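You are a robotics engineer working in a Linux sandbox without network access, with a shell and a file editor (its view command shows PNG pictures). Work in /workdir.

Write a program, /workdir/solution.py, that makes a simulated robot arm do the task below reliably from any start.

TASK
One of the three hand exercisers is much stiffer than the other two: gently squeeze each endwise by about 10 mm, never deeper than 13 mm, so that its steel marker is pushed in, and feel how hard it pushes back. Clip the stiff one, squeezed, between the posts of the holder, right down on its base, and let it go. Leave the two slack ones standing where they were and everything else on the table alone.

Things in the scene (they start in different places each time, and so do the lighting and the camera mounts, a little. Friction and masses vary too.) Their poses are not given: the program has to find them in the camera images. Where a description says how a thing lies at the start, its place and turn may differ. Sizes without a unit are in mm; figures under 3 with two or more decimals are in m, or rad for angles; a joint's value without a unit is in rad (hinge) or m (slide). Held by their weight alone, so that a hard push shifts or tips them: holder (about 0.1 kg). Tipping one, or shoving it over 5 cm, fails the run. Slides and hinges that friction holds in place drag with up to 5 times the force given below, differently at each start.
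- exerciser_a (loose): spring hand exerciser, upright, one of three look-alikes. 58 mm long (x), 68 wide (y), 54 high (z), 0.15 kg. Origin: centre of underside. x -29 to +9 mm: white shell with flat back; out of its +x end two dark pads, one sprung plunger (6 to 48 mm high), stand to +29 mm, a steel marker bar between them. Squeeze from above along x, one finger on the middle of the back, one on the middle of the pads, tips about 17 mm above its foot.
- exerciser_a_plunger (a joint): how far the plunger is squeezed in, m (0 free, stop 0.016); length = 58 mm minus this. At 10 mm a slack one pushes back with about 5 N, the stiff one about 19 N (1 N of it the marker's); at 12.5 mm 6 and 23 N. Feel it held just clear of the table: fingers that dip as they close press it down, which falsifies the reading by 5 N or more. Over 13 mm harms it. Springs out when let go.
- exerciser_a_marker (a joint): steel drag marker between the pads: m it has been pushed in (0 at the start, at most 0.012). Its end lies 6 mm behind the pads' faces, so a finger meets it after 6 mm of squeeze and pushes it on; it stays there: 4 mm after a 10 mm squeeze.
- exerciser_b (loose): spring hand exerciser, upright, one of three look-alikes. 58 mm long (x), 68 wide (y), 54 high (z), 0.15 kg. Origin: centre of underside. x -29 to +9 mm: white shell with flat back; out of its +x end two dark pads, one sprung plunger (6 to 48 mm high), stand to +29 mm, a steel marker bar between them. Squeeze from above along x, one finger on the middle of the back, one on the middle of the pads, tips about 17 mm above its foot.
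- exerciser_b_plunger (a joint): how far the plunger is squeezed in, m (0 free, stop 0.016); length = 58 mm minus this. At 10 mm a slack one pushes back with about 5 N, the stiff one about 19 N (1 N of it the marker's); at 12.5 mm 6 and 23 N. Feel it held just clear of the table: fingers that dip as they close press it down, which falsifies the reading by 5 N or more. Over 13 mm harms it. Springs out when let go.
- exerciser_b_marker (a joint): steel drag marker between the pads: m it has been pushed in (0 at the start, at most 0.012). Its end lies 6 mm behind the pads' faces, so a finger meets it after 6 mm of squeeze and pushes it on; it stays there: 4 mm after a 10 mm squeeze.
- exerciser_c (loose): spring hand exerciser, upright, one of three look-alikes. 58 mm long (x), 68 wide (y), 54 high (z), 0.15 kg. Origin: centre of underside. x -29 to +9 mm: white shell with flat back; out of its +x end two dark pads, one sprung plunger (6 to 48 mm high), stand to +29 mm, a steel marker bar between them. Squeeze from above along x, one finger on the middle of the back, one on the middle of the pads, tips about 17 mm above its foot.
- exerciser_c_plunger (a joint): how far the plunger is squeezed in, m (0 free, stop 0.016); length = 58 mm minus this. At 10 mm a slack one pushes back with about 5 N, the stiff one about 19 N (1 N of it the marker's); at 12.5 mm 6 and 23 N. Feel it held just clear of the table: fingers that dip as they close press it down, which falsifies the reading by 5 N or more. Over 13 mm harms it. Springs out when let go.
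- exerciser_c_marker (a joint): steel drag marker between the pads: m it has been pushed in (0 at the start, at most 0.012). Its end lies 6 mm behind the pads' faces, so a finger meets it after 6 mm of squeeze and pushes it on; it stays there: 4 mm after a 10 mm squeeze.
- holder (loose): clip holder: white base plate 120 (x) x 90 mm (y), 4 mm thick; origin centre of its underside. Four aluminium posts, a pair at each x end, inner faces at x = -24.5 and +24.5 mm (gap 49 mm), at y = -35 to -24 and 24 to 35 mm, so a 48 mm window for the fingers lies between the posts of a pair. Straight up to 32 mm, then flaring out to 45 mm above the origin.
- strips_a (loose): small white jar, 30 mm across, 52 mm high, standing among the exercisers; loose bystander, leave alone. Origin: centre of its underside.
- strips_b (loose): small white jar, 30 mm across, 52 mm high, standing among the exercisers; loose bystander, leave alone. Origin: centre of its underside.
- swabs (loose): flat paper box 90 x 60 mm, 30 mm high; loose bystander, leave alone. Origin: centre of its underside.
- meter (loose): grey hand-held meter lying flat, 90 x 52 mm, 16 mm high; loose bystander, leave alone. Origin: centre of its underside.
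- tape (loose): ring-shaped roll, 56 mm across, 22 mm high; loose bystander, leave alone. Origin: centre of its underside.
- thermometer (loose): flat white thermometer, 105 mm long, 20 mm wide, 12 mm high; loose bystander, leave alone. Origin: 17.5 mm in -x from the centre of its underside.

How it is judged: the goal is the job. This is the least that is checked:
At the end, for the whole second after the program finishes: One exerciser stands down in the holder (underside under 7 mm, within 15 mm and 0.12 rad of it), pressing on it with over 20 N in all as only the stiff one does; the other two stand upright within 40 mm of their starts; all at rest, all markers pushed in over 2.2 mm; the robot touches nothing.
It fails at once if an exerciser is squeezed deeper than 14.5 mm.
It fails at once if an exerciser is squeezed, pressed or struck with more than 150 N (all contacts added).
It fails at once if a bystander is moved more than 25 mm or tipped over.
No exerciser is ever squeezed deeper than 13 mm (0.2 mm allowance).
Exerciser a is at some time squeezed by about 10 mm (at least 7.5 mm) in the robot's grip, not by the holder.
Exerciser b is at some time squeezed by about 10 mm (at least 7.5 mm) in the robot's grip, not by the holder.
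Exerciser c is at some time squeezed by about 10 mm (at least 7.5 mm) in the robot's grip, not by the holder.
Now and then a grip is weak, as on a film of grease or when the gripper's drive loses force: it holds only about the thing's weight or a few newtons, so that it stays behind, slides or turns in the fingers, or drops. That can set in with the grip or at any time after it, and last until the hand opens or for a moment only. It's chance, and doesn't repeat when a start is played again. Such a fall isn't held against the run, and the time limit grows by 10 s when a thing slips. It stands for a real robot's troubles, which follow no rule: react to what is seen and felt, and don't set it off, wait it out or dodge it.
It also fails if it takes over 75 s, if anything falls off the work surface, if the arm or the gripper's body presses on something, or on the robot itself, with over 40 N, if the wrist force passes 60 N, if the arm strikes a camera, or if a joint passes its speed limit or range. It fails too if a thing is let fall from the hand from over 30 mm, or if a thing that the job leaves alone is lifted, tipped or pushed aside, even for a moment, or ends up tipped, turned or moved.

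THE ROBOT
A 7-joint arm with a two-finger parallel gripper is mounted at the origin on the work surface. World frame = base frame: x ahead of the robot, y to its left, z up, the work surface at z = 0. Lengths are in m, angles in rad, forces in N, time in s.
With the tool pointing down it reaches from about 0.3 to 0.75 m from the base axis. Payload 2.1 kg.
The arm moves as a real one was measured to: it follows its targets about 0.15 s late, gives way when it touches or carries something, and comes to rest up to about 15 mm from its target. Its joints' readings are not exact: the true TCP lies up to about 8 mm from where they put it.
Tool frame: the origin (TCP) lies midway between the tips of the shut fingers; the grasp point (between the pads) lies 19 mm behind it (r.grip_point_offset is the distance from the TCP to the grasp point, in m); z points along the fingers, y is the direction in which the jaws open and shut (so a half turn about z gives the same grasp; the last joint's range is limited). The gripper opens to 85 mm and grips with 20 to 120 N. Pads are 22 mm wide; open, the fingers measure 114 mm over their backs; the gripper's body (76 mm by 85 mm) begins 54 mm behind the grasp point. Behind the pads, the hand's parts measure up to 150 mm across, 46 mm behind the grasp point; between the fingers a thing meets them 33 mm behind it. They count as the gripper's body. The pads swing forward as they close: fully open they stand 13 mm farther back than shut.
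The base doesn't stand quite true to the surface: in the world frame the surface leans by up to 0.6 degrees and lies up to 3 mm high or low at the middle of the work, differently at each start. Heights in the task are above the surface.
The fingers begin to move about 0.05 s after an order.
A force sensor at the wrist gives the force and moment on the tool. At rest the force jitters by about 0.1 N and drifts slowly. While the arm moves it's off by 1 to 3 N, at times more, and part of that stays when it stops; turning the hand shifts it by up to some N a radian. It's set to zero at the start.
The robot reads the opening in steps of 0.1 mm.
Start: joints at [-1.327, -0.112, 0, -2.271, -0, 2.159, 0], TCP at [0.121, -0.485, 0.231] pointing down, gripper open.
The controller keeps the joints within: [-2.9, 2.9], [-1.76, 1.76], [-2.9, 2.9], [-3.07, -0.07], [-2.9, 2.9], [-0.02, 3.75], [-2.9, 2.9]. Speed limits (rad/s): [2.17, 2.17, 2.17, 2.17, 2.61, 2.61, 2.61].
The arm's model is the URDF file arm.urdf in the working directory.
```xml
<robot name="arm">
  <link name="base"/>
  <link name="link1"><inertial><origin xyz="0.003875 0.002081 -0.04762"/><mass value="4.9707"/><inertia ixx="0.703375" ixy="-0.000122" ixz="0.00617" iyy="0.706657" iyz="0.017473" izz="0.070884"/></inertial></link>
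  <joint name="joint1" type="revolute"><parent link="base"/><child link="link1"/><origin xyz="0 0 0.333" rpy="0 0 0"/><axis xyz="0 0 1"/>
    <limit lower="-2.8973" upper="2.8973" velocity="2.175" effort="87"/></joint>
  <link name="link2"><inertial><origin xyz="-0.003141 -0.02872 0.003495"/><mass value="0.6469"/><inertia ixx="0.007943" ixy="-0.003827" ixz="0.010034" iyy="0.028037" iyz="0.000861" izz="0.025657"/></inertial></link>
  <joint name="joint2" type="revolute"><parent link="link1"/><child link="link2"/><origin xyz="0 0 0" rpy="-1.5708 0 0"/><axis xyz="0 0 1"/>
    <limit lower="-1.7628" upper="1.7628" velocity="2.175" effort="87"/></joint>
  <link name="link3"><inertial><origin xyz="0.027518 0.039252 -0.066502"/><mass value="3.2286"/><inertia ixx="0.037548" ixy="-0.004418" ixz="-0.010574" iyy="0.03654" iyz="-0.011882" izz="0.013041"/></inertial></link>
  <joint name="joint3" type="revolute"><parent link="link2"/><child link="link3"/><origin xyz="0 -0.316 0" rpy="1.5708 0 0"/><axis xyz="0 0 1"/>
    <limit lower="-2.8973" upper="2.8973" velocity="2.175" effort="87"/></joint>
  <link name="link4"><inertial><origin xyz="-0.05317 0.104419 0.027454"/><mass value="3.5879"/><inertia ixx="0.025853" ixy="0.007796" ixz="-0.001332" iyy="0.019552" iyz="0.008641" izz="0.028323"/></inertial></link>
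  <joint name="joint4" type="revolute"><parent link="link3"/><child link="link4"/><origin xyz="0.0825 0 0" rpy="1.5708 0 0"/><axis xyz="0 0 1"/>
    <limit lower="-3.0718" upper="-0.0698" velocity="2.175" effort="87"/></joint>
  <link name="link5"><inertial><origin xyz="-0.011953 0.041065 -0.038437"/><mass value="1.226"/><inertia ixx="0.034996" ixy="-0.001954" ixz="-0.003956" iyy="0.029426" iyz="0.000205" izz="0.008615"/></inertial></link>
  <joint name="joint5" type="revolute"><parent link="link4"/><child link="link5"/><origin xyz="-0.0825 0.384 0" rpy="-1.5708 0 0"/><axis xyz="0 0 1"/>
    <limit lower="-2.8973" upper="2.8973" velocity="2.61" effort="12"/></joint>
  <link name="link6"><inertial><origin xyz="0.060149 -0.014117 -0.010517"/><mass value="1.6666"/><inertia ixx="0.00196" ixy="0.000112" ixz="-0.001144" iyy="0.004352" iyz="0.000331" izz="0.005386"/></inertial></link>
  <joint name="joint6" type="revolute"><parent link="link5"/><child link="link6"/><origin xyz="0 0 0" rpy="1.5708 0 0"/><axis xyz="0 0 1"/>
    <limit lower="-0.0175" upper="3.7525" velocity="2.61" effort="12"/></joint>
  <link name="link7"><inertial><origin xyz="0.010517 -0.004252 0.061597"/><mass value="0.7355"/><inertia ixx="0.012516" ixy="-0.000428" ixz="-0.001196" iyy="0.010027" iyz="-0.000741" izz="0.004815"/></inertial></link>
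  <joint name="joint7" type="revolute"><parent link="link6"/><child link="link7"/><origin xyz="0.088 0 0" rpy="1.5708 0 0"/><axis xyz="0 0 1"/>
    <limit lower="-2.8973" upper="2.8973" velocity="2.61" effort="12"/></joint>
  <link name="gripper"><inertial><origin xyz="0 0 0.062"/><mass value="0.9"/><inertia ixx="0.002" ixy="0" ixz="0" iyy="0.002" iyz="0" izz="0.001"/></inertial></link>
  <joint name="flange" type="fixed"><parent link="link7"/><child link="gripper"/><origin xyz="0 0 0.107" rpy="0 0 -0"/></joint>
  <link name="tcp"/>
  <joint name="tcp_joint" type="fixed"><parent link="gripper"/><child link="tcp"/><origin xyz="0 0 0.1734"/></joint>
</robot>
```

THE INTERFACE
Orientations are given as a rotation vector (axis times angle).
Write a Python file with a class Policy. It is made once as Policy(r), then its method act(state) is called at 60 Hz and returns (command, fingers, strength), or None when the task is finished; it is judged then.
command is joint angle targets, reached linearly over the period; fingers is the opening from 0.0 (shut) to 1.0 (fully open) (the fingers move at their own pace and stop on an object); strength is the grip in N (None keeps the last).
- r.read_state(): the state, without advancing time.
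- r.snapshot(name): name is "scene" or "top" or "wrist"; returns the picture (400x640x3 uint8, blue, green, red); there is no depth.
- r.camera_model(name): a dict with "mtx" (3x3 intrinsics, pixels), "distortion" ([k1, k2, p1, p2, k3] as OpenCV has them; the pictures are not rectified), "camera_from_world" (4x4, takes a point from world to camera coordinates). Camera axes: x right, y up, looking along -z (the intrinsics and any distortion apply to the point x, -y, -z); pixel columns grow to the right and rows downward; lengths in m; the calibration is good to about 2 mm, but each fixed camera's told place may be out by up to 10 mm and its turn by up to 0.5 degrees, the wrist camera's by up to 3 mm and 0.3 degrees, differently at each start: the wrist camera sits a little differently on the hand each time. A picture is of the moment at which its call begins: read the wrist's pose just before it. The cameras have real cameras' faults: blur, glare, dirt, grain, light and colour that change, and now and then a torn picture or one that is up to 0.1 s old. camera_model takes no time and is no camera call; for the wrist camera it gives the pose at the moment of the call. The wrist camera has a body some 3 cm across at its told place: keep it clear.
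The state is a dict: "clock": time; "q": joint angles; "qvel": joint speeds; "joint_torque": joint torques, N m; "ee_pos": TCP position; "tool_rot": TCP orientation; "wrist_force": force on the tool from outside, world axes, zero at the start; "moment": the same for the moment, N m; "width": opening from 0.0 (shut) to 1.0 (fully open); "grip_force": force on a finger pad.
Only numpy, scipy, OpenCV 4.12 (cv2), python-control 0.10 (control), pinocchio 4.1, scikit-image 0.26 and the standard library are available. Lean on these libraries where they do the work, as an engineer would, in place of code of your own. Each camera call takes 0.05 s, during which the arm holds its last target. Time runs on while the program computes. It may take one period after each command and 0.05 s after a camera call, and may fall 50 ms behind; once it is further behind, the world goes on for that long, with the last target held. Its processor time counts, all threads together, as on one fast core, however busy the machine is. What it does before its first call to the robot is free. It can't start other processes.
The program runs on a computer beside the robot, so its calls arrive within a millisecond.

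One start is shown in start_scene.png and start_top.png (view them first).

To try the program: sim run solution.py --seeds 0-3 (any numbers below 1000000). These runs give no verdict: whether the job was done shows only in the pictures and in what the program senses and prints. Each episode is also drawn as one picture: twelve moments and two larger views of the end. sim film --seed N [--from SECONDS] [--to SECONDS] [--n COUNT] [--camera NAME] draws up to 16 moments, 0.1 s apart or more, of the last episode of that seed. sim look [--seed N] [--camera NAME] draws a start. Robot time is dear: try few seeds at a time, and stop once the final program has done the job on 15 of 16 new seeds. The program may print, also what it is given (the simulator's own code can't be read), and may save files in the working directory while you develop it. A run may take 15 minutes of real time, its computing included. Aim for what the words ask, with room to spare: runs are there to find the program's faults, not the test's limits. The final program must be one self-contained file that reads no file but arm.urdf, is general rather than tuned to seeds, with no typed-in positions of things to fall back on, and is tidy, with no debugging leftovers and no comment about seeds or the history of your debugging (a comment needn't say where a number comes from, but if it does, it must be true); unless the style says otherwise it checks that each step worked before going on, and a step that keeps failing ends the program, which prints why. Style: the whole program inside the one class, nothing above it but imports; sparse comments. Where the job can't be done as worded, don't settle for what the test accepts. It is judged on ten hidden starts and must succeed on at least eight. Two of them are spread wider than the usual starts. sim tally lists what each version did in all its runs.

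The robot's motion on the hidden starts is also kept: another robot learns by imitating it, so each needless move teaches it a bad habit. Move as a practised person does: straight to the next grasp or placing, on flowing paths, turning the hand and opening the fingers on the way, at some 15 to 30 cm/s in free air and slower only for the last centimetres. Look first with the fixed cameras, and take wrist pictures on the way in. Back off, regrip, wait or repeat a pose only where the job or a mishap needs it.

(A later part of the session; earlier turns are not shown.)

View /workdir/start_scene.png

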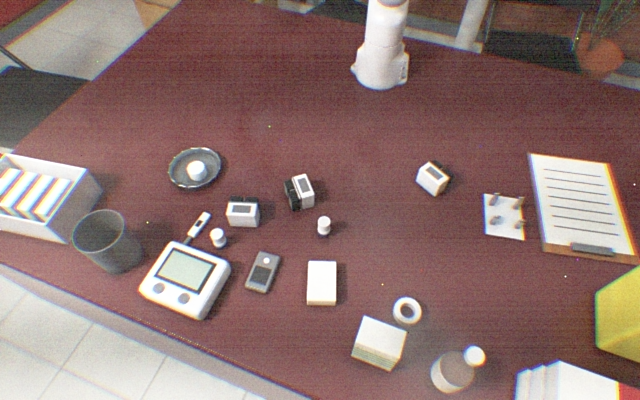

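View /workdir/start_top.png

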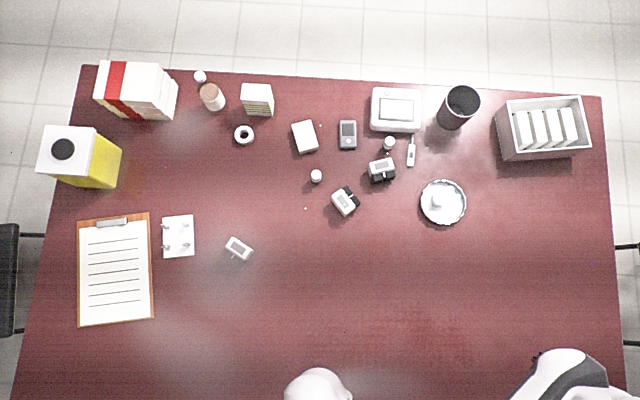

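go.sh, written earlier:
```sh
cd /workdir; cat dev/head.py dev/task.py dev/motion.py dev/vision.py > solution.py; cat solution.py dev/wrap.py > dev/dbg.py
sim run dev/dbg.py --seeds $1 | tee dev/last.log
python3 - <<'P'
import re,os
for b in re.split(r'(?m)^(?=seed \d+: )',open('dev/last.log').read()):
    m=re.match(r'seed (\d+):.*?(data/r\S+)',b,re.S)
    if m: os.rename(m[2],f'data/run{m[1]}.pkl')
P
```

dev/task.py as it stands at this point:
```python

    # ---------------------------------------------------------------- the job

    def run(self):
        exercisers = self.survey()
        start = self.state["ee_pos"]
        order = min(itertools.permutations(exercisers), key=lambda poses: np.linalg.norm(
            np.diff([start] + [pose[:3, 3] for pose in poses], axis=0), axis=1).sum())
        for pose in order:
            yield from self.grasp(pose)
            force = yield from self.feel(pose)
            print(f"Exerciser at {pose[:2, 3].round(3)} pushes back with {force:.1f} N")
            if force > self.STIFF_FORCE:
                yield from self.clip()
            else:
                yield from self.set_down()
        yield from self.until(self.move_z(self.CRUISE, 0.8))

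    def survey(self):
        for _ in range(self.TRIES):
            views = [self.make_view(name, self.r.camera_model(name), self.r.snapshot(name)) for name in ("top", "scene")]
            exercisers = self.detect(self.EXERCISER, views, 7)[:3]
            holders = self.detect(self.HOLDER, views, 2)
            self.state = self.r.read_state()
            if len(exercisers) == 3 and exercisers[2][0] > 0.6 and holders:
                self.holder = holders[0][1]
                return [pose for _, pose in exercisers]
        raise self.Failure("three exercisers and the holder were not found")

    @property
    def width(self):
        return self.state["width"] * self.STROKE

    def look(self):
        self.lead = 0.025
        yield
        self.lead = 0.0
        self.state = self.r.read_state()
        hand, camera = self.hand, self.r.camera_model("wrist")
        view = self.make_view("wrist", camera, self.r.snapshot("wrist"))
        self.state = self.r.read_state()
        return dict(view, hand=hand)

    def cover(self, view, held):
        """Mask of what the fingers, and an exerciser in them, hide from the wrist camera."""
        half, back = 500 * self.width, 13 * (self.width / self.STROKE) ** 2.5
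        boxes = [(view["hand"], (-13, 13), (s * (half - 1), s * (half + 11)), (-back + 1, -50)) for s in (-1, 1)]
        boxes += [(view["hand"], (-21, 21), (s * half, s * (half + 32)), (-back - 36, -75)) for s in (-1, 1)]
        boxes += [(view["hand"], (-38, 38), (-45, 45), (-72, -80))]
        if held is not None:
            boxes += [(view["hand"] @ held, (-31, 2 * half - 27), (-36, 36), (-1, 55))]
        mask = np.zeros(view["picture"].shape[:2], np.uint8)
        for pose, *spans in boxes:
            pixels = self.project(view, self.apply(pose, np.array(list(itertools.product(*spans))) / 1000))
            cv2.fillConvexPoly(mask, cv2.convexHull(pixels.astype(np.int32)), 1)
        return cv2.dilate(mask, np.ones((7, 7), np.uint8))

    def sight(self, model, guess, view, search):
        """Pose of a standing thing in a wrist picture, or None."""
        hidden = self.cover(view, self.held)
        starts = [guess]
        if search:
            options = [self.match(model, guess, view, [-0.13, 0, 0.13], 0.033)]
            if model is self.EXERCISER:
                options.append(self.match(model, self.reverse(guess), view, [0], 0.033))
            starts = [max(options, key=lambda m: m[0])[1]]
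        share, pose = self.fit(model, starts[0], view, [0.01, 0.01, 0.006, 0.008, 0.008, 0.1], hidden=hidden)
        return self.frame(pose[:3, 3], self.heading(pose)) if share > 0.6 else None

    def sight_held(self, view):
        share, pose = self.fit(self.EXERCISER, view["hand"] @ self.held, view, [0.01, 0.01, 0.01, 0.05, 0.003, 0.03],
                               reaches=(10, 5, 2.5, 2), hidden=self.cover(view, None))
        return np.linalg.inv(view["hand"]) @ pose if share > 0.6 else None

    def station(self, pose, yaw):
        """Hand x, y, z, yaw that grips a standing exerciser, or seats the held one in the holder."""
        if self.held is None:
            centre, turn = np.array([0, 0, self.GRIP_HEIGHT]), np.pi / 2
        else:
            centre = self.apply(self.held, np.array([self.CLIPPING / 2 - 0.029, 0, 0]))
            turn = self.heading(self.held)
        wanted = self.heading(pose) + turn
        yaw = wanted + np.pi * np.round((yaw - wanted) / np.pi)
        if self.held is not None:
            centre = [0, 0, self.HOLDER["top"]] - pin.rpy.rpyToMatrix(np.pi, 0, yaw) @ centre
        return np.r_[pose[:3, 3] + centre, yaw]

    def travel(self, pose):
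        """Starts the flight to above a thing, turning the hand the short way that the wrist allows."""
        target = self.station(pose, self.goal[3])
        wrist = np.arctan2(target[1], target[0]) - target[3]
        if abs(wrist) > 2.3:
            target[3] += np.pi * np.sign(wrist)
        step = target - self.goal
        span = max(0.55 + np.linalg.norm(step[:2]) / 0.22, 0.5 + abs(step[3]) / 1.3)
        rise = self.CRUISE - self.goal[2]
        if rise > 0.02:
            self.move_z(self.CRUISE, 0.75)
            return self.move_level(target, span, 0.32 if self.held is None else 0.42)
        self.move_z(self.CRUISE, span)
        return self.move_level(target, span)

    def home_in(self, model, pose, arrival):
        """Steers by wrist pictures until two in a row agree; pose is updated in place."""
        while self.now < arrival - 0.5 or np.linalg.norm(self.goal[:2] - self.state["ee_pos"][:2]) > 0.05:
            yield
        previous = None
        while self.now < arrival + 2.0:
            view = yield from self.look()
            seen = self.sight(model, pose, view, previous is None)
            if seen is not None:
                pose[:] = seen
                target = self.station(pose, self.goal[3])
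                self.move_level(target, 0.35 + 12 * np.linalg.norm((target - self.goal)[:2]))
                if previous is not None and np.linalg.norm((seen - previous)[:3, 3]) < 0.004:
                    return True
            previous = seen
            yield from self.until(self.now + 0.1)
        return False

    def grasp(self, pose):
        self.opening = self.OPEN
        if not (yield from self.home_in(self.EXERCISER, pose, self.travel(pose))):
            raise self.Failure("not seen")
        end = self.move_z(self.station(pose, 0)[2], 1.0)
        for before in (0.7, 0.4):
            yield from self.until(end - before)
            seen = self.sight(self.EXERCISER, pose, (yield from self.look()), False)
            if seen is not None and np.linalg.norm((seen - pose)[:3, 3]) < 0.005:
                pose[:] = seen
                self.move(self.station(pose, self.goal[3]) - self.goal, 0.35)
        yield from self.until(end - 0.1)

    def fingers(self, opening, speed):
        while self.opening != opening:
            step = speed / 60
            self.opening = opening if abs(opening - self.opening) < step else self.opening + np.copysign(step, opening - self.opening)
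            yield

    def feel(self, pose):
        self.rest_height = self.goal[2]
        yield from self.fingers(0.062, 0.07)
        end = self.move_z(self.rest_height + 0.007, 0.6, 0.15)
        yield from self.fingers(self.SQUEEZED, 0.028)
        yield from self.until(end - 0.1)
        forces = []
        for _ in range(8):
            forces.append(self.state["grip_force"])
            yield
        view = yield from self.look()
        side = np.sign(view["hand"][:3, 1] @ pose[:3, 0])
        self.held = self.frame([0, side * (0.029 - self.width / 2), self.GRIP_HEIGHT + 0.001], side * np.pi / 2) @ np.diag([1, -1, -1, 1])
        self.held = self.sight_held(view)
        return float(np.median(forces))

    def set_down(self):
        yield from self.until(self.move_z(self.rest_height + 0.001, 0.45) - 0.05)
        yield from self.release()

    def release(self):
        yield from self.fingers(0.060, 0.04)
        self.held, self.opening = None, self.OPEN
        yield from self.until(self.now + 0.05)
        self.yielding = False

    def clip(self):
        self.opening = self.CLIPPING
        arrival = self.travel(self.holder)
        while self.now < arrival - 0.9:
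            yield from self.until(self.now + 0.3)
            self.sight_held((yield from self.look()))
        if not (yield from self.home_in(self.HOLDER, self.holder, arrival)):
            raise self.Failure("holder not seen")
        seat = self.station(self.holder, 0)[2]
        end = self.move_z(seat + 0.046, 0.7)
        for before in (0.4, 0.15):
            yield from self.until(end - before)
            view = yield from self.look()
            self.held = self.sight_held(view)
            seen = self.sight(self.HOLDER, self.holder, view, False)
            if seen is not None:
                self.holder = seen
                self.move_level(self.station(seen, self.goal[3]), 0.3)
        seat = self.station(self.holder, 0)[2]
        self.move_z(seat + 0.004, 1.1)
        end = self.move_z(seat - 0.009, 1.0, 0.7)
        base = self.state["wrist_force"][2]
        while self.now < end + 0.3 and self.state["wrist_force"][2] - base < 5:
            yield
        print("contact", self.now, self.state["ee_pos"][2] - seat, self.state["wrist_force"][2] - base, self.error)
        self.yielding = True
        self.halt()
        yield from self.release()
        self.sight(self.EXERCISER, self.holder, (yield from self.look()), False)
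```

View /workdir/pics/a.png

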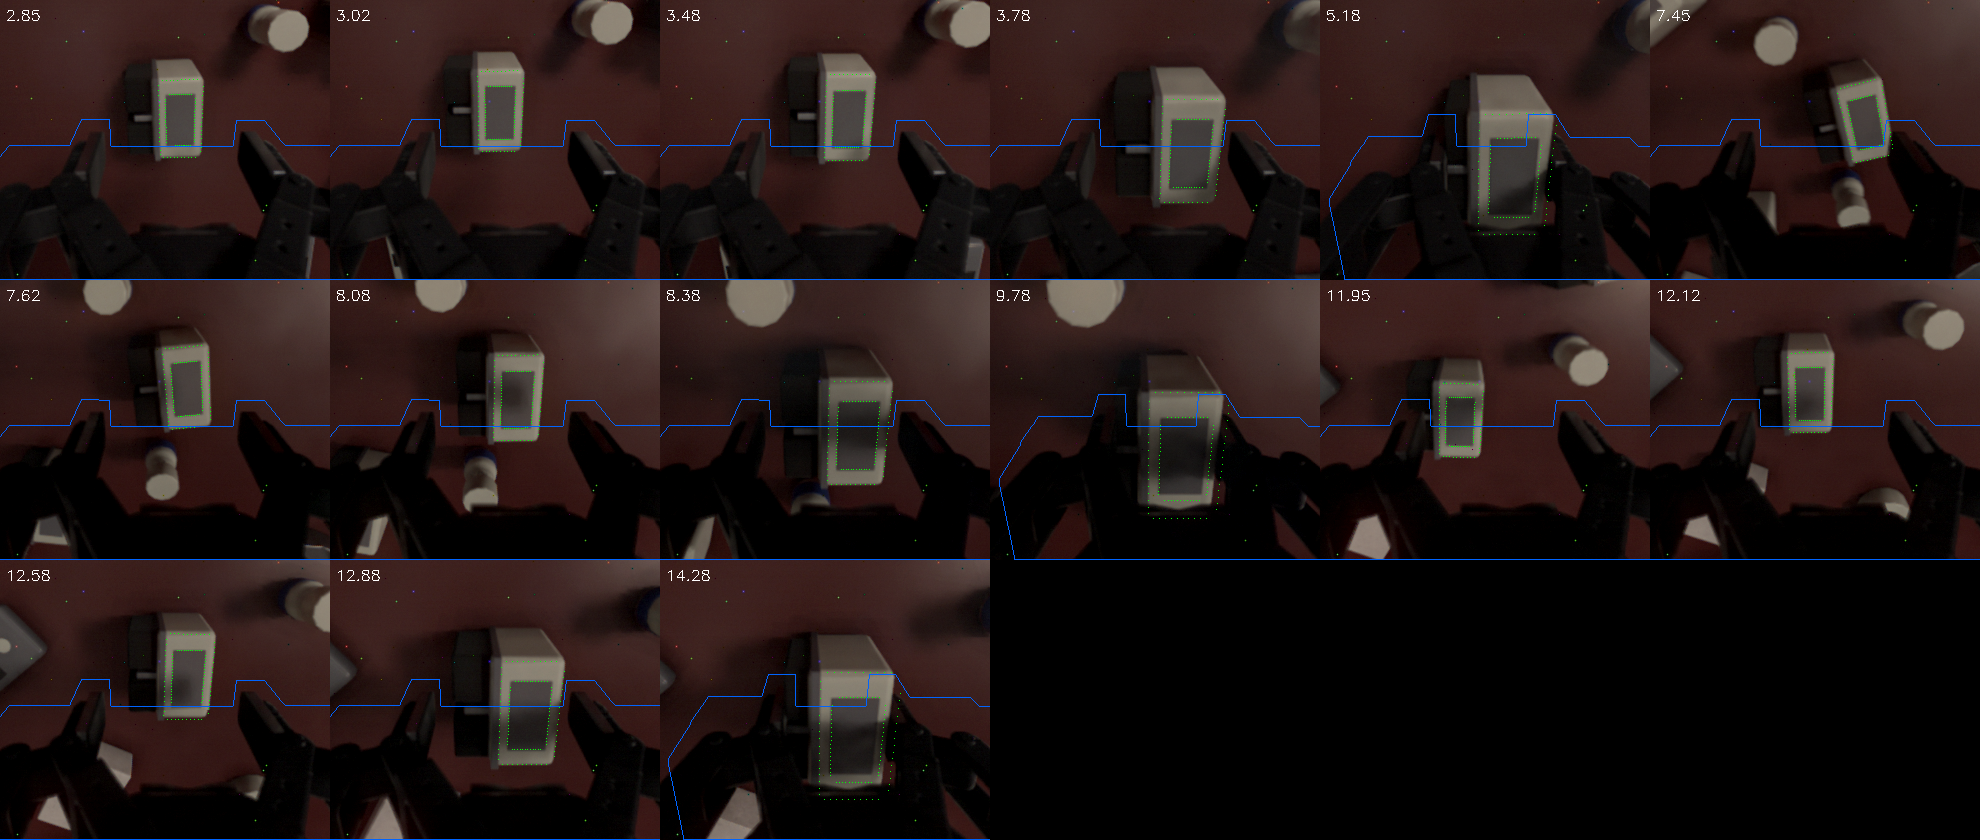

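```bash
cd /workdir; python3 - <<'E'
s=open('dev/task.py').read()
a=s.index('        boxes = [(view["hand"], (-13');b=s.index('        if held is not None:\n            boxes')
s=s[:a]+'''        boxes = [(view["hand"], (-10, 10), (s * (half + 1), s * (half + 8)), (-back, -45)) for s in (-1, 1)]
        boxes += [(view["hand"], (-10, 14), (s * (half + 6), s * (half + 30)), (-back - 36, -60)) for s in (-1, 1)]
'''+s[b:]
s=s.replace('''np.uint8)
        for pose, *spans''','''np.uint8)
        mask[345:] = 1
        for pose, *spans''').replace('np.ones((7, 7)','np.ones((5, 5)')
open('dev/task.py','w').write(s)
E
bash dev/go.sh 1-2; python3 dev/show.py 1 lf 14 99 6
```

View /workdir/pics/a.png

```text
seed 1: ran (22.15 s, 0.13 s of it while the program computed)
  peaks (forces smoothed over 0.04 s; joint_speed as a share of its limit): {'wrist_N': 5.59, 'joint_speed': 0.43}
  printed:
    Exerciser at [ 0.544 -0.15 ] pushes back with 5.0 N
    Exerciser at [0.496 0.028] pushes back with 6.0 N
    Exerciser at [0.659 0.065] pushes back with 18.2 N
    contact 19.3167 -0.0010891346592517143 12.675846205454139 [-8.71563501e-05 -9.57080396e-05 -1.76199964e-04  4.34346899e-04
      4.81840112e-04  1.26112314e-03]
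    data/r216036273_11806.pkl
seed 2: ran (23.53 s, 0.1 s of it while the program computed)
  peaks (forces smoothed over 0.04 s; joint_speed as a share of its limit): {'wrist_N': 4.55, 'joint_speed': 0.59}
  printed:
    Exerciser at [ 0.561 -0.268] pushes back with 6.2 N
    Exerciser at [0.478 0.04 ] pushes back with 7.0 N
    Exerciser at [0.54  0.188] pushes back with 18.9 N
    contact 20.7667 -0.0005209154512548705 11.842879195211603 [ 7.05269108e-05  2.41601937e-04 -7.99124321e-05  1.49039855e-03
     -9.14385278e-04 -2.51077060e-04]
    data/r216038146_11807.pkl
seed 1 drawn, picture: /workdir/pics/film_28_1.png
seed 2 drawn, picture: /workdir/pics/film_28_2.png
2 run
14.00 [659.  65.  22. 818.] [-0.4 -0.   3.1  0.2  1.  -3.8] w 48.0 48.4 g 18.2 [-0.9  7.3 -1.9]
14.10 [659.  65.  23. 818.] [-0.7 -0.   2.9  0.1  2.2 -3.8] w 48.0 48.4 g 18.2 [-1.1  7.6 -1.3]
14.20 [659.  65.  23. 818.] [-1.1 -0.1  2.2  0.   3.3 -3.8] w 48.0 48.4 g 18.2 [-0.8  7.4 -1.3]
14.35 [659.  65.  23. 818.] [-1.1 -0.1  2.1  0.   3.4 -3.8] w 47.0 47.6 g 19.2 [-1.   7.2 -1.6]
14.45 [659.  65.  24. 818.] [-1.  -0.1  1.7  0.1  2.8 -3.8] w 47.0 47.3 g 19.6 [-1.8  8.  -3. ]
14.55 [659.  65.  30. 818.] [-0.4 -0.   0.5  0.4 -0.6 -3.8] w 47.0 47.3 g 19.6 [-1.6  7.8 -3.1]
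14.70 [659.  65.  50. 818.] [-0.6 -0.  -0.7  0.5 -1.5 -3.4] w 47.0 47.3 g 19.6 [-0.5  7.  -2.7]
14.80 [659.  65.  66. 818.] [-0.1  0.  -0.5  0.6 -2.7 -3. ] w 47.0 47.3 g 19.5 [-0.2  7.  -1.3]
14.90 [659.  65.  81. 818.] [ 0.4 -0.1 -0.3  0.6 -2.8 -2.6] w 47.0 47.3 g 19.6 [-0.8  6.8 -0.5]
15.05 [658.  62.  91. 822.] [ 0.2 -0.3 -0.8  0.5 -2.1  4.7] w 47.0 47.3 g 19.5 [-0.5  7.9 -0.3]
15.15 [655.  58.  92. 828.] [ 0.9  0.1 -0.4  0.7 -4.5 12.5] w 47.0 47.3 g 19.5 [-1.1  7.  -1.8]
15.25 [651.  51.  92. 838.] [ 0.4 -0.1  0.3  0.6 -3.7 11.6] w 47.0 47.3 g 19.5 [-0.8  8.  -2.2]
15.35 [646.  41.  92. 853.] [ 0.1 -0.1  0.5  0.5 -3.3 10.3] w 47.0 47.3 g 19.5 [ 0.2  7.2 -1.4]
15.50 [634.  20.  92. 883.] [ 0.3  0.6  0.3  0.3 -2.5  6.1] w 47.0 47.3 g 19.5 [-0.8  7.  -2. ]
15.60 [624.   2.  92. 908.] [ 0.4  0.1 -0.   0.3 -2.4  6.3] w 47.0 47.3 g 19.5 [-1.8  7.5 -1.6]
15.70 [613. -19.  92. 938.] [ 0.6 -0.2  0.   0.2 -2.1  3.8] w 47.0 47.3 g 19.5 [-2.   6.6 -3. ]
15.85 [593. -55.  92. 989.] [ 1.1  0.8  0.1  0.1 -1.7  0.5] w 47.0 47.3 g 19.5 [-2.2  7.3 -1. ]
15.95 [ 579.  -82.   92. 1027.] [ 0.9  0.4 -0.2  0.1 -1.5  2.4] w 47.0 47.3 g 19.5 [-1.   6.8 -1. ]
16.05 [ 563. -110.   92. 1066.] [ 1.  -0.6 -0.2 -0.  -1.4  0.1] w 47.0 47.3 g 19.6 [-2.4  7.3 -2.8]
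16.20 [ 540. -153.   92. 1128.] [ 1.4  0.5 -0.2 -0.  -1.1 -1. ] w 47.0 47.3 g 19.6 [-3.4  9.3 -1.3]
16.30 [ 524. -182.   92. 1169.] [ 1.3  0.6 -0.4 -0.1 -1.1  0.8] w 47.0 47.3 g 19.6 [-2.5  8.7 -1.2]
16.40 [ 508. -210.   92. 1209.] [ 0.8 -0.7 -0.3 -0.2 -1.2 -0.8] w 47.0 47.3 g 19.6 [-2.7  8.5 -1.1]
16.55 [ 486. -251.   92. 1267.] [ 1.1  0.  -0.2 -0.4 -1.4 -0.2] w 47.0 47.3 g 19.6 [-3.3  7.5 -2.6]
16.65 [ 472. -275.   92. 1302.] [ 1.4  0.6 -0.2 -0.4 -1.3  0.4] w 47.0 47.3 g 19.5 [-3.3  6.1 -1.2]
16.75 [ 460. -298.   92. 1333.] [ 1.  -0.8 -0.5  0.1 -0.4 -0.4] w 47.0 47.3 g 19.6 [-4.2  7.9 -0.8]
16.90 [ 445. -326.   92. 1373.] [ 0.3 -0.4 -0.7  1.9  2.1  0. ] w 47.0 47.3 g 19.6 [-2.7  6.5 -1.7]
17.00 [ 436. -341.   92. 1395.] [ 0.5  0.4 -0.2  1.7  1.7  0.6] w 47.0 47.3 g 19.6 [-3.6  7.  -0.9]
17.10 [ 430. -352.   92. 1411.] [-0.1 -0.1  0.3  1.4  1.2  0.6] w 47.0 47.3 g 19.6 [-3.8  7.4 -1.9]
17.25 [ 423. -364.   92. 1428.] [-0.3  0.   0.2  1.2  0.9  0.7] w 47.0 47.3 g 19.6 [-4.   6.6 -2.1]
17.40 [ 420. -372.   92. 1433.] [-0.1  0.2  0.2  1.3  1.   1.7] w 47.0 47.3 g 19.6 [-3.4  6.8 -2.1]
17.50 [ 417. -377.   92. 1423.] [-0.2 -0.3  0.2  0.9  0.5  0.3] w 47.0 47.3 g 19.6 [-3.2  7.9 -1.7]
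17.60 [ 415. -382.   90. 1410.] [-0.  -0.3 -0.   0.5  0.  -0.4] w 47.0 47.3 g 19.6 [-3.6  7.3 -0.7]
17.70 [ 413. -385.   87. 1400.] [ 0.7 -0.4 -0.2 -1.8 -2.4 -0.3] w 47.0 47.3 g 19.6 [-3.2  7.9 -1.8]
17.85 [ 413. -386.   79. 1397.] [ 0.4 -0.1 -0.2 -1.4 -2.  -1.2] w 47.0 47.3 g 19.5 [-2.4  7.8 -1.1]
17.95 [ 413. -386.   74. 1397.] [ 0.2  0.1  0.1 -1.4 -2.  -1.4] w 47.0 47.3 g 19.5 [-3.5  7.6 -2.1]
18.10 [ 413. -386.   72. 1393.] [ 0.1  0.5  0.1 -1.4 -2.  -0.1] w 47.0 47.3 g 19.6 [-3.4  7.9 -1.4]
18.20 [ 412. -386.   72. 1392.] [ 0.   0.6  0.1 -1.5 -2.   0.2] w 47.0 47.3 g 19.5 [-3.2  7.3 -1.3]
18.30 [ 413. -386.   71. 1393.] [ 0.1  0.5 -0.2 -1.6 -2.2  1. ] w 47.0 47.3 g 19.6 [-3.3  7.5 -1. ]
18.40 [ 413. -386.   69. 1394.] [-0.1  0.6 -0.4 -1.  -1.5  1.9] w 47.0 47.3 g 19.6 [-2.8  7.  -1. ]
18.50 [ 413. -386.   64. 1394.] [-0.2  0.5 -0.2 -0.9 -1.2  1.8] w 47.0 47.3 g 19.6 [-3.9  7.5 -0.4]
18.60 [ 413. -386.   58. 1394.] [-0.1  0.4  0.1 -0.7 -1.   1.7] w 47.0 47.3 g 19.6 [-3.8  7.5 -1.4]
18.70 [ 413. -386.   51. 1394.] [-0.2  0.5  0.1 -0.3 -0.5  1.7] w 47.0 47.3 g 19.6 [-3.1  6.9 -1. ]
18.80 [ 413. -386.   44. 1394.] [-0.3  0.4  0.  -0.1 -0.3  1.6] w 47.0 47.3 g 19.5 [-3.1  7.5 -1.4]
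18.90 [ 413. -386.   38. 1394.] [-0.3  0.3  0.1  0.  -0.1  1.5] w 47.0 47.3 g 19.5 [-3.3  6.7 -0.9]
19.00 [ 413. -386.   33. 1394.] [-0.2  0.2  0.2  0.2  0.1  1.5] w 47.0 47.3 g 19.5 [-3.4  7.4 -2. ]
19.10 [ 413. -386.   29. 1394.] [-0.2  0.1  0.1  0.5  0.5  1.3] w 47.0 47.3 g 19.5 [-3.1  7.5 -1.8]
19.20 [ 413. -386.   27. 1394.] [-0.2 -0.  -0.1  0.5  0.5  1.3] w 47.0 47.3 g 19.5 [-3.4  7.1 -1.2]
19.30 [ 413. -386.   24. 1394.] [-0.1 -0.1 -0.2  0.4  0.5  1.3] w 47.0 47.3 g 19.6 [-3.9  7.2  2.9]
19.40 [ 413. -386.   24. 1394.] [-0.4  0.1 -0.   1.2  1.3  1.2] w 51.0 48.1 g 13.6 [-2.3  6.5  0.2]
19.50 [ 413. -386.   24. 1394.] [-0.4  0.1 -0.   1.2  1.3  1.2] w 55.0 52.0 g 0.0 [-3.6  7.6 -0. ]
19.60 [ 413. -386.   24. 1394.] [-0.4  0.1 -0.   1.2  1.3  1.2] w 59.0 56.0 g 0.0 [-3.1  7.2  0.3]
19.70 [ 413. -386.   24. 1394.] [-0.4  0.1 -0.   1.2  1.3  1.2] w 76.0 59.9 g 0.0 [-3.2  7.   0.3]
19.85 [ 413. -386.   24. 1394.] [-0.4  0.1 -0.   1.2  1.3  1.2] w 76.0 75.8 g 0.0 [-3.2  7.1  0.2]
19.95 [ 413. -386.   25. 1394.] [-0.6  0.3  0.   1.9  2.1  1.2] w 76.0 76.0 g 0.0 [-3.3  7.3 -0.9]
20.05 [ 413. -386.   31. 1394.] [-0.9  0.6  0.2  2.3  2.5  1.2] w 76.0 76.0 g 0.0 [-4.1  7.5 -1.2]
20.15 [ 413. -386.   42. 1394.] [-0.9  0.6  0.2  1.4  1.6  1.2] w 76.0 76.0 g 0.0 [-4.1  7.6 -0.2]
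20.25 [ 413. -386.   57. 1394.] [-0.7  0.5 -0.   0.7  0.8  1.2] w 76.0 76.0 g 0.0 [-2.6  8.1 -0.1]
20.35 [ 413. -386.   72. 1394.] [-0.2 -0.  -0.5  0.   0.   1.2] w 76.0 76.0 g 0.0 [-2.9  7.2  0.3]
20.45 [ 413. -386.   84. 1394.] [ 0.3 -0.5 -0.8 -0.2 -0.2  1.2] w 76.0 76.0 g 0.0 [-2.4  7.8 -0.2]
20.55 [ 413. -386.   91. 1394.] [ 0.6 -0.8 -0.8 -0.1 -0.   1.2] w 76.0 76.0 g 0.0 [-3.3  7.2  1.2]
20.65 [ 413. -386.   92. 1394.] [ 0.6 -0.8 -0.6  0.2  0.3  1.2] w 76.0 76.0 g 0.0 [-3.5  7.3 -0.5]
14.23 E held 0.96 [ 0.8  5.  17.2] [-179.6    0.    90. ] hand [660.  65.  21.]
14.62 E held 0.97 [ 0.7  5.5 17.3] [-179.7    0.    90. ] hand [660.  65.  37.]
15.00 E held 0.97 [ 0.6  5.5 17.3] [-179.8    0.    90. ] hand [658.  64.  90.]
15.38 E held 0.97 [ 1.1  5.5 17.6] [-179.5    0.    90. ] hand [643.  37.  91.]
15.75 E held 0.97 [ 1.1  5.5 17.6] [-179.5    0.    90. ] hand [606. -31.  92.]
16.12 E held 0.96 [ 1.1  5.4 17.5] [-179.5    0.    90. ] hand [ 552. -128.   92.]
16.48 E held 0.95 [ 1.1  5.4 17.6] [-179.6    0.    90. ] hand [ 495. -233.   92.]
16.85 E held 0.96 [ 1.1  5.5 17.5] [-179.5    0.    90. ] hand [ 449. -316.   93.]
17.13 H      1.00 [ 412.6 -385.9    4.6] [  0.1  -0.  169.9] hand [ 428. -355.   92.]
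17.30 H      0.97 [ 412.4 -385.5    4.6] [  0.  -0. 170.] hand [ 422. -367.   92.]
17.77 E held 0.94 [ 0.7  5.5 17.2] [-179.7    0.    90. ] hand [ 412. -386.   83.]
17.77 H      1.00 [ 412.6 -385.     3.9] [  0.1  -0.1 169.8] hand [ 412. -386.   83.]
18.02 E held 0.96 [ 0.8  5.4 17.4] [-179.8    0.    90. ] hand [ 413. -386.   72.]
18.02 H      0.97 [ 412.8 -385.     4.1] [  0.1  -0.1 169.9] hand [ 413. -386.   72.]
19.72 E      0.16 [ 414.6 -386.     4.2] [ -0.    0.  167.8] hand [ 413. -386.   25.]
cpu [0.3238 0.0357 0.0356 0.0308 0.03   0.0283 0.0271 0.0265] 0.0
```

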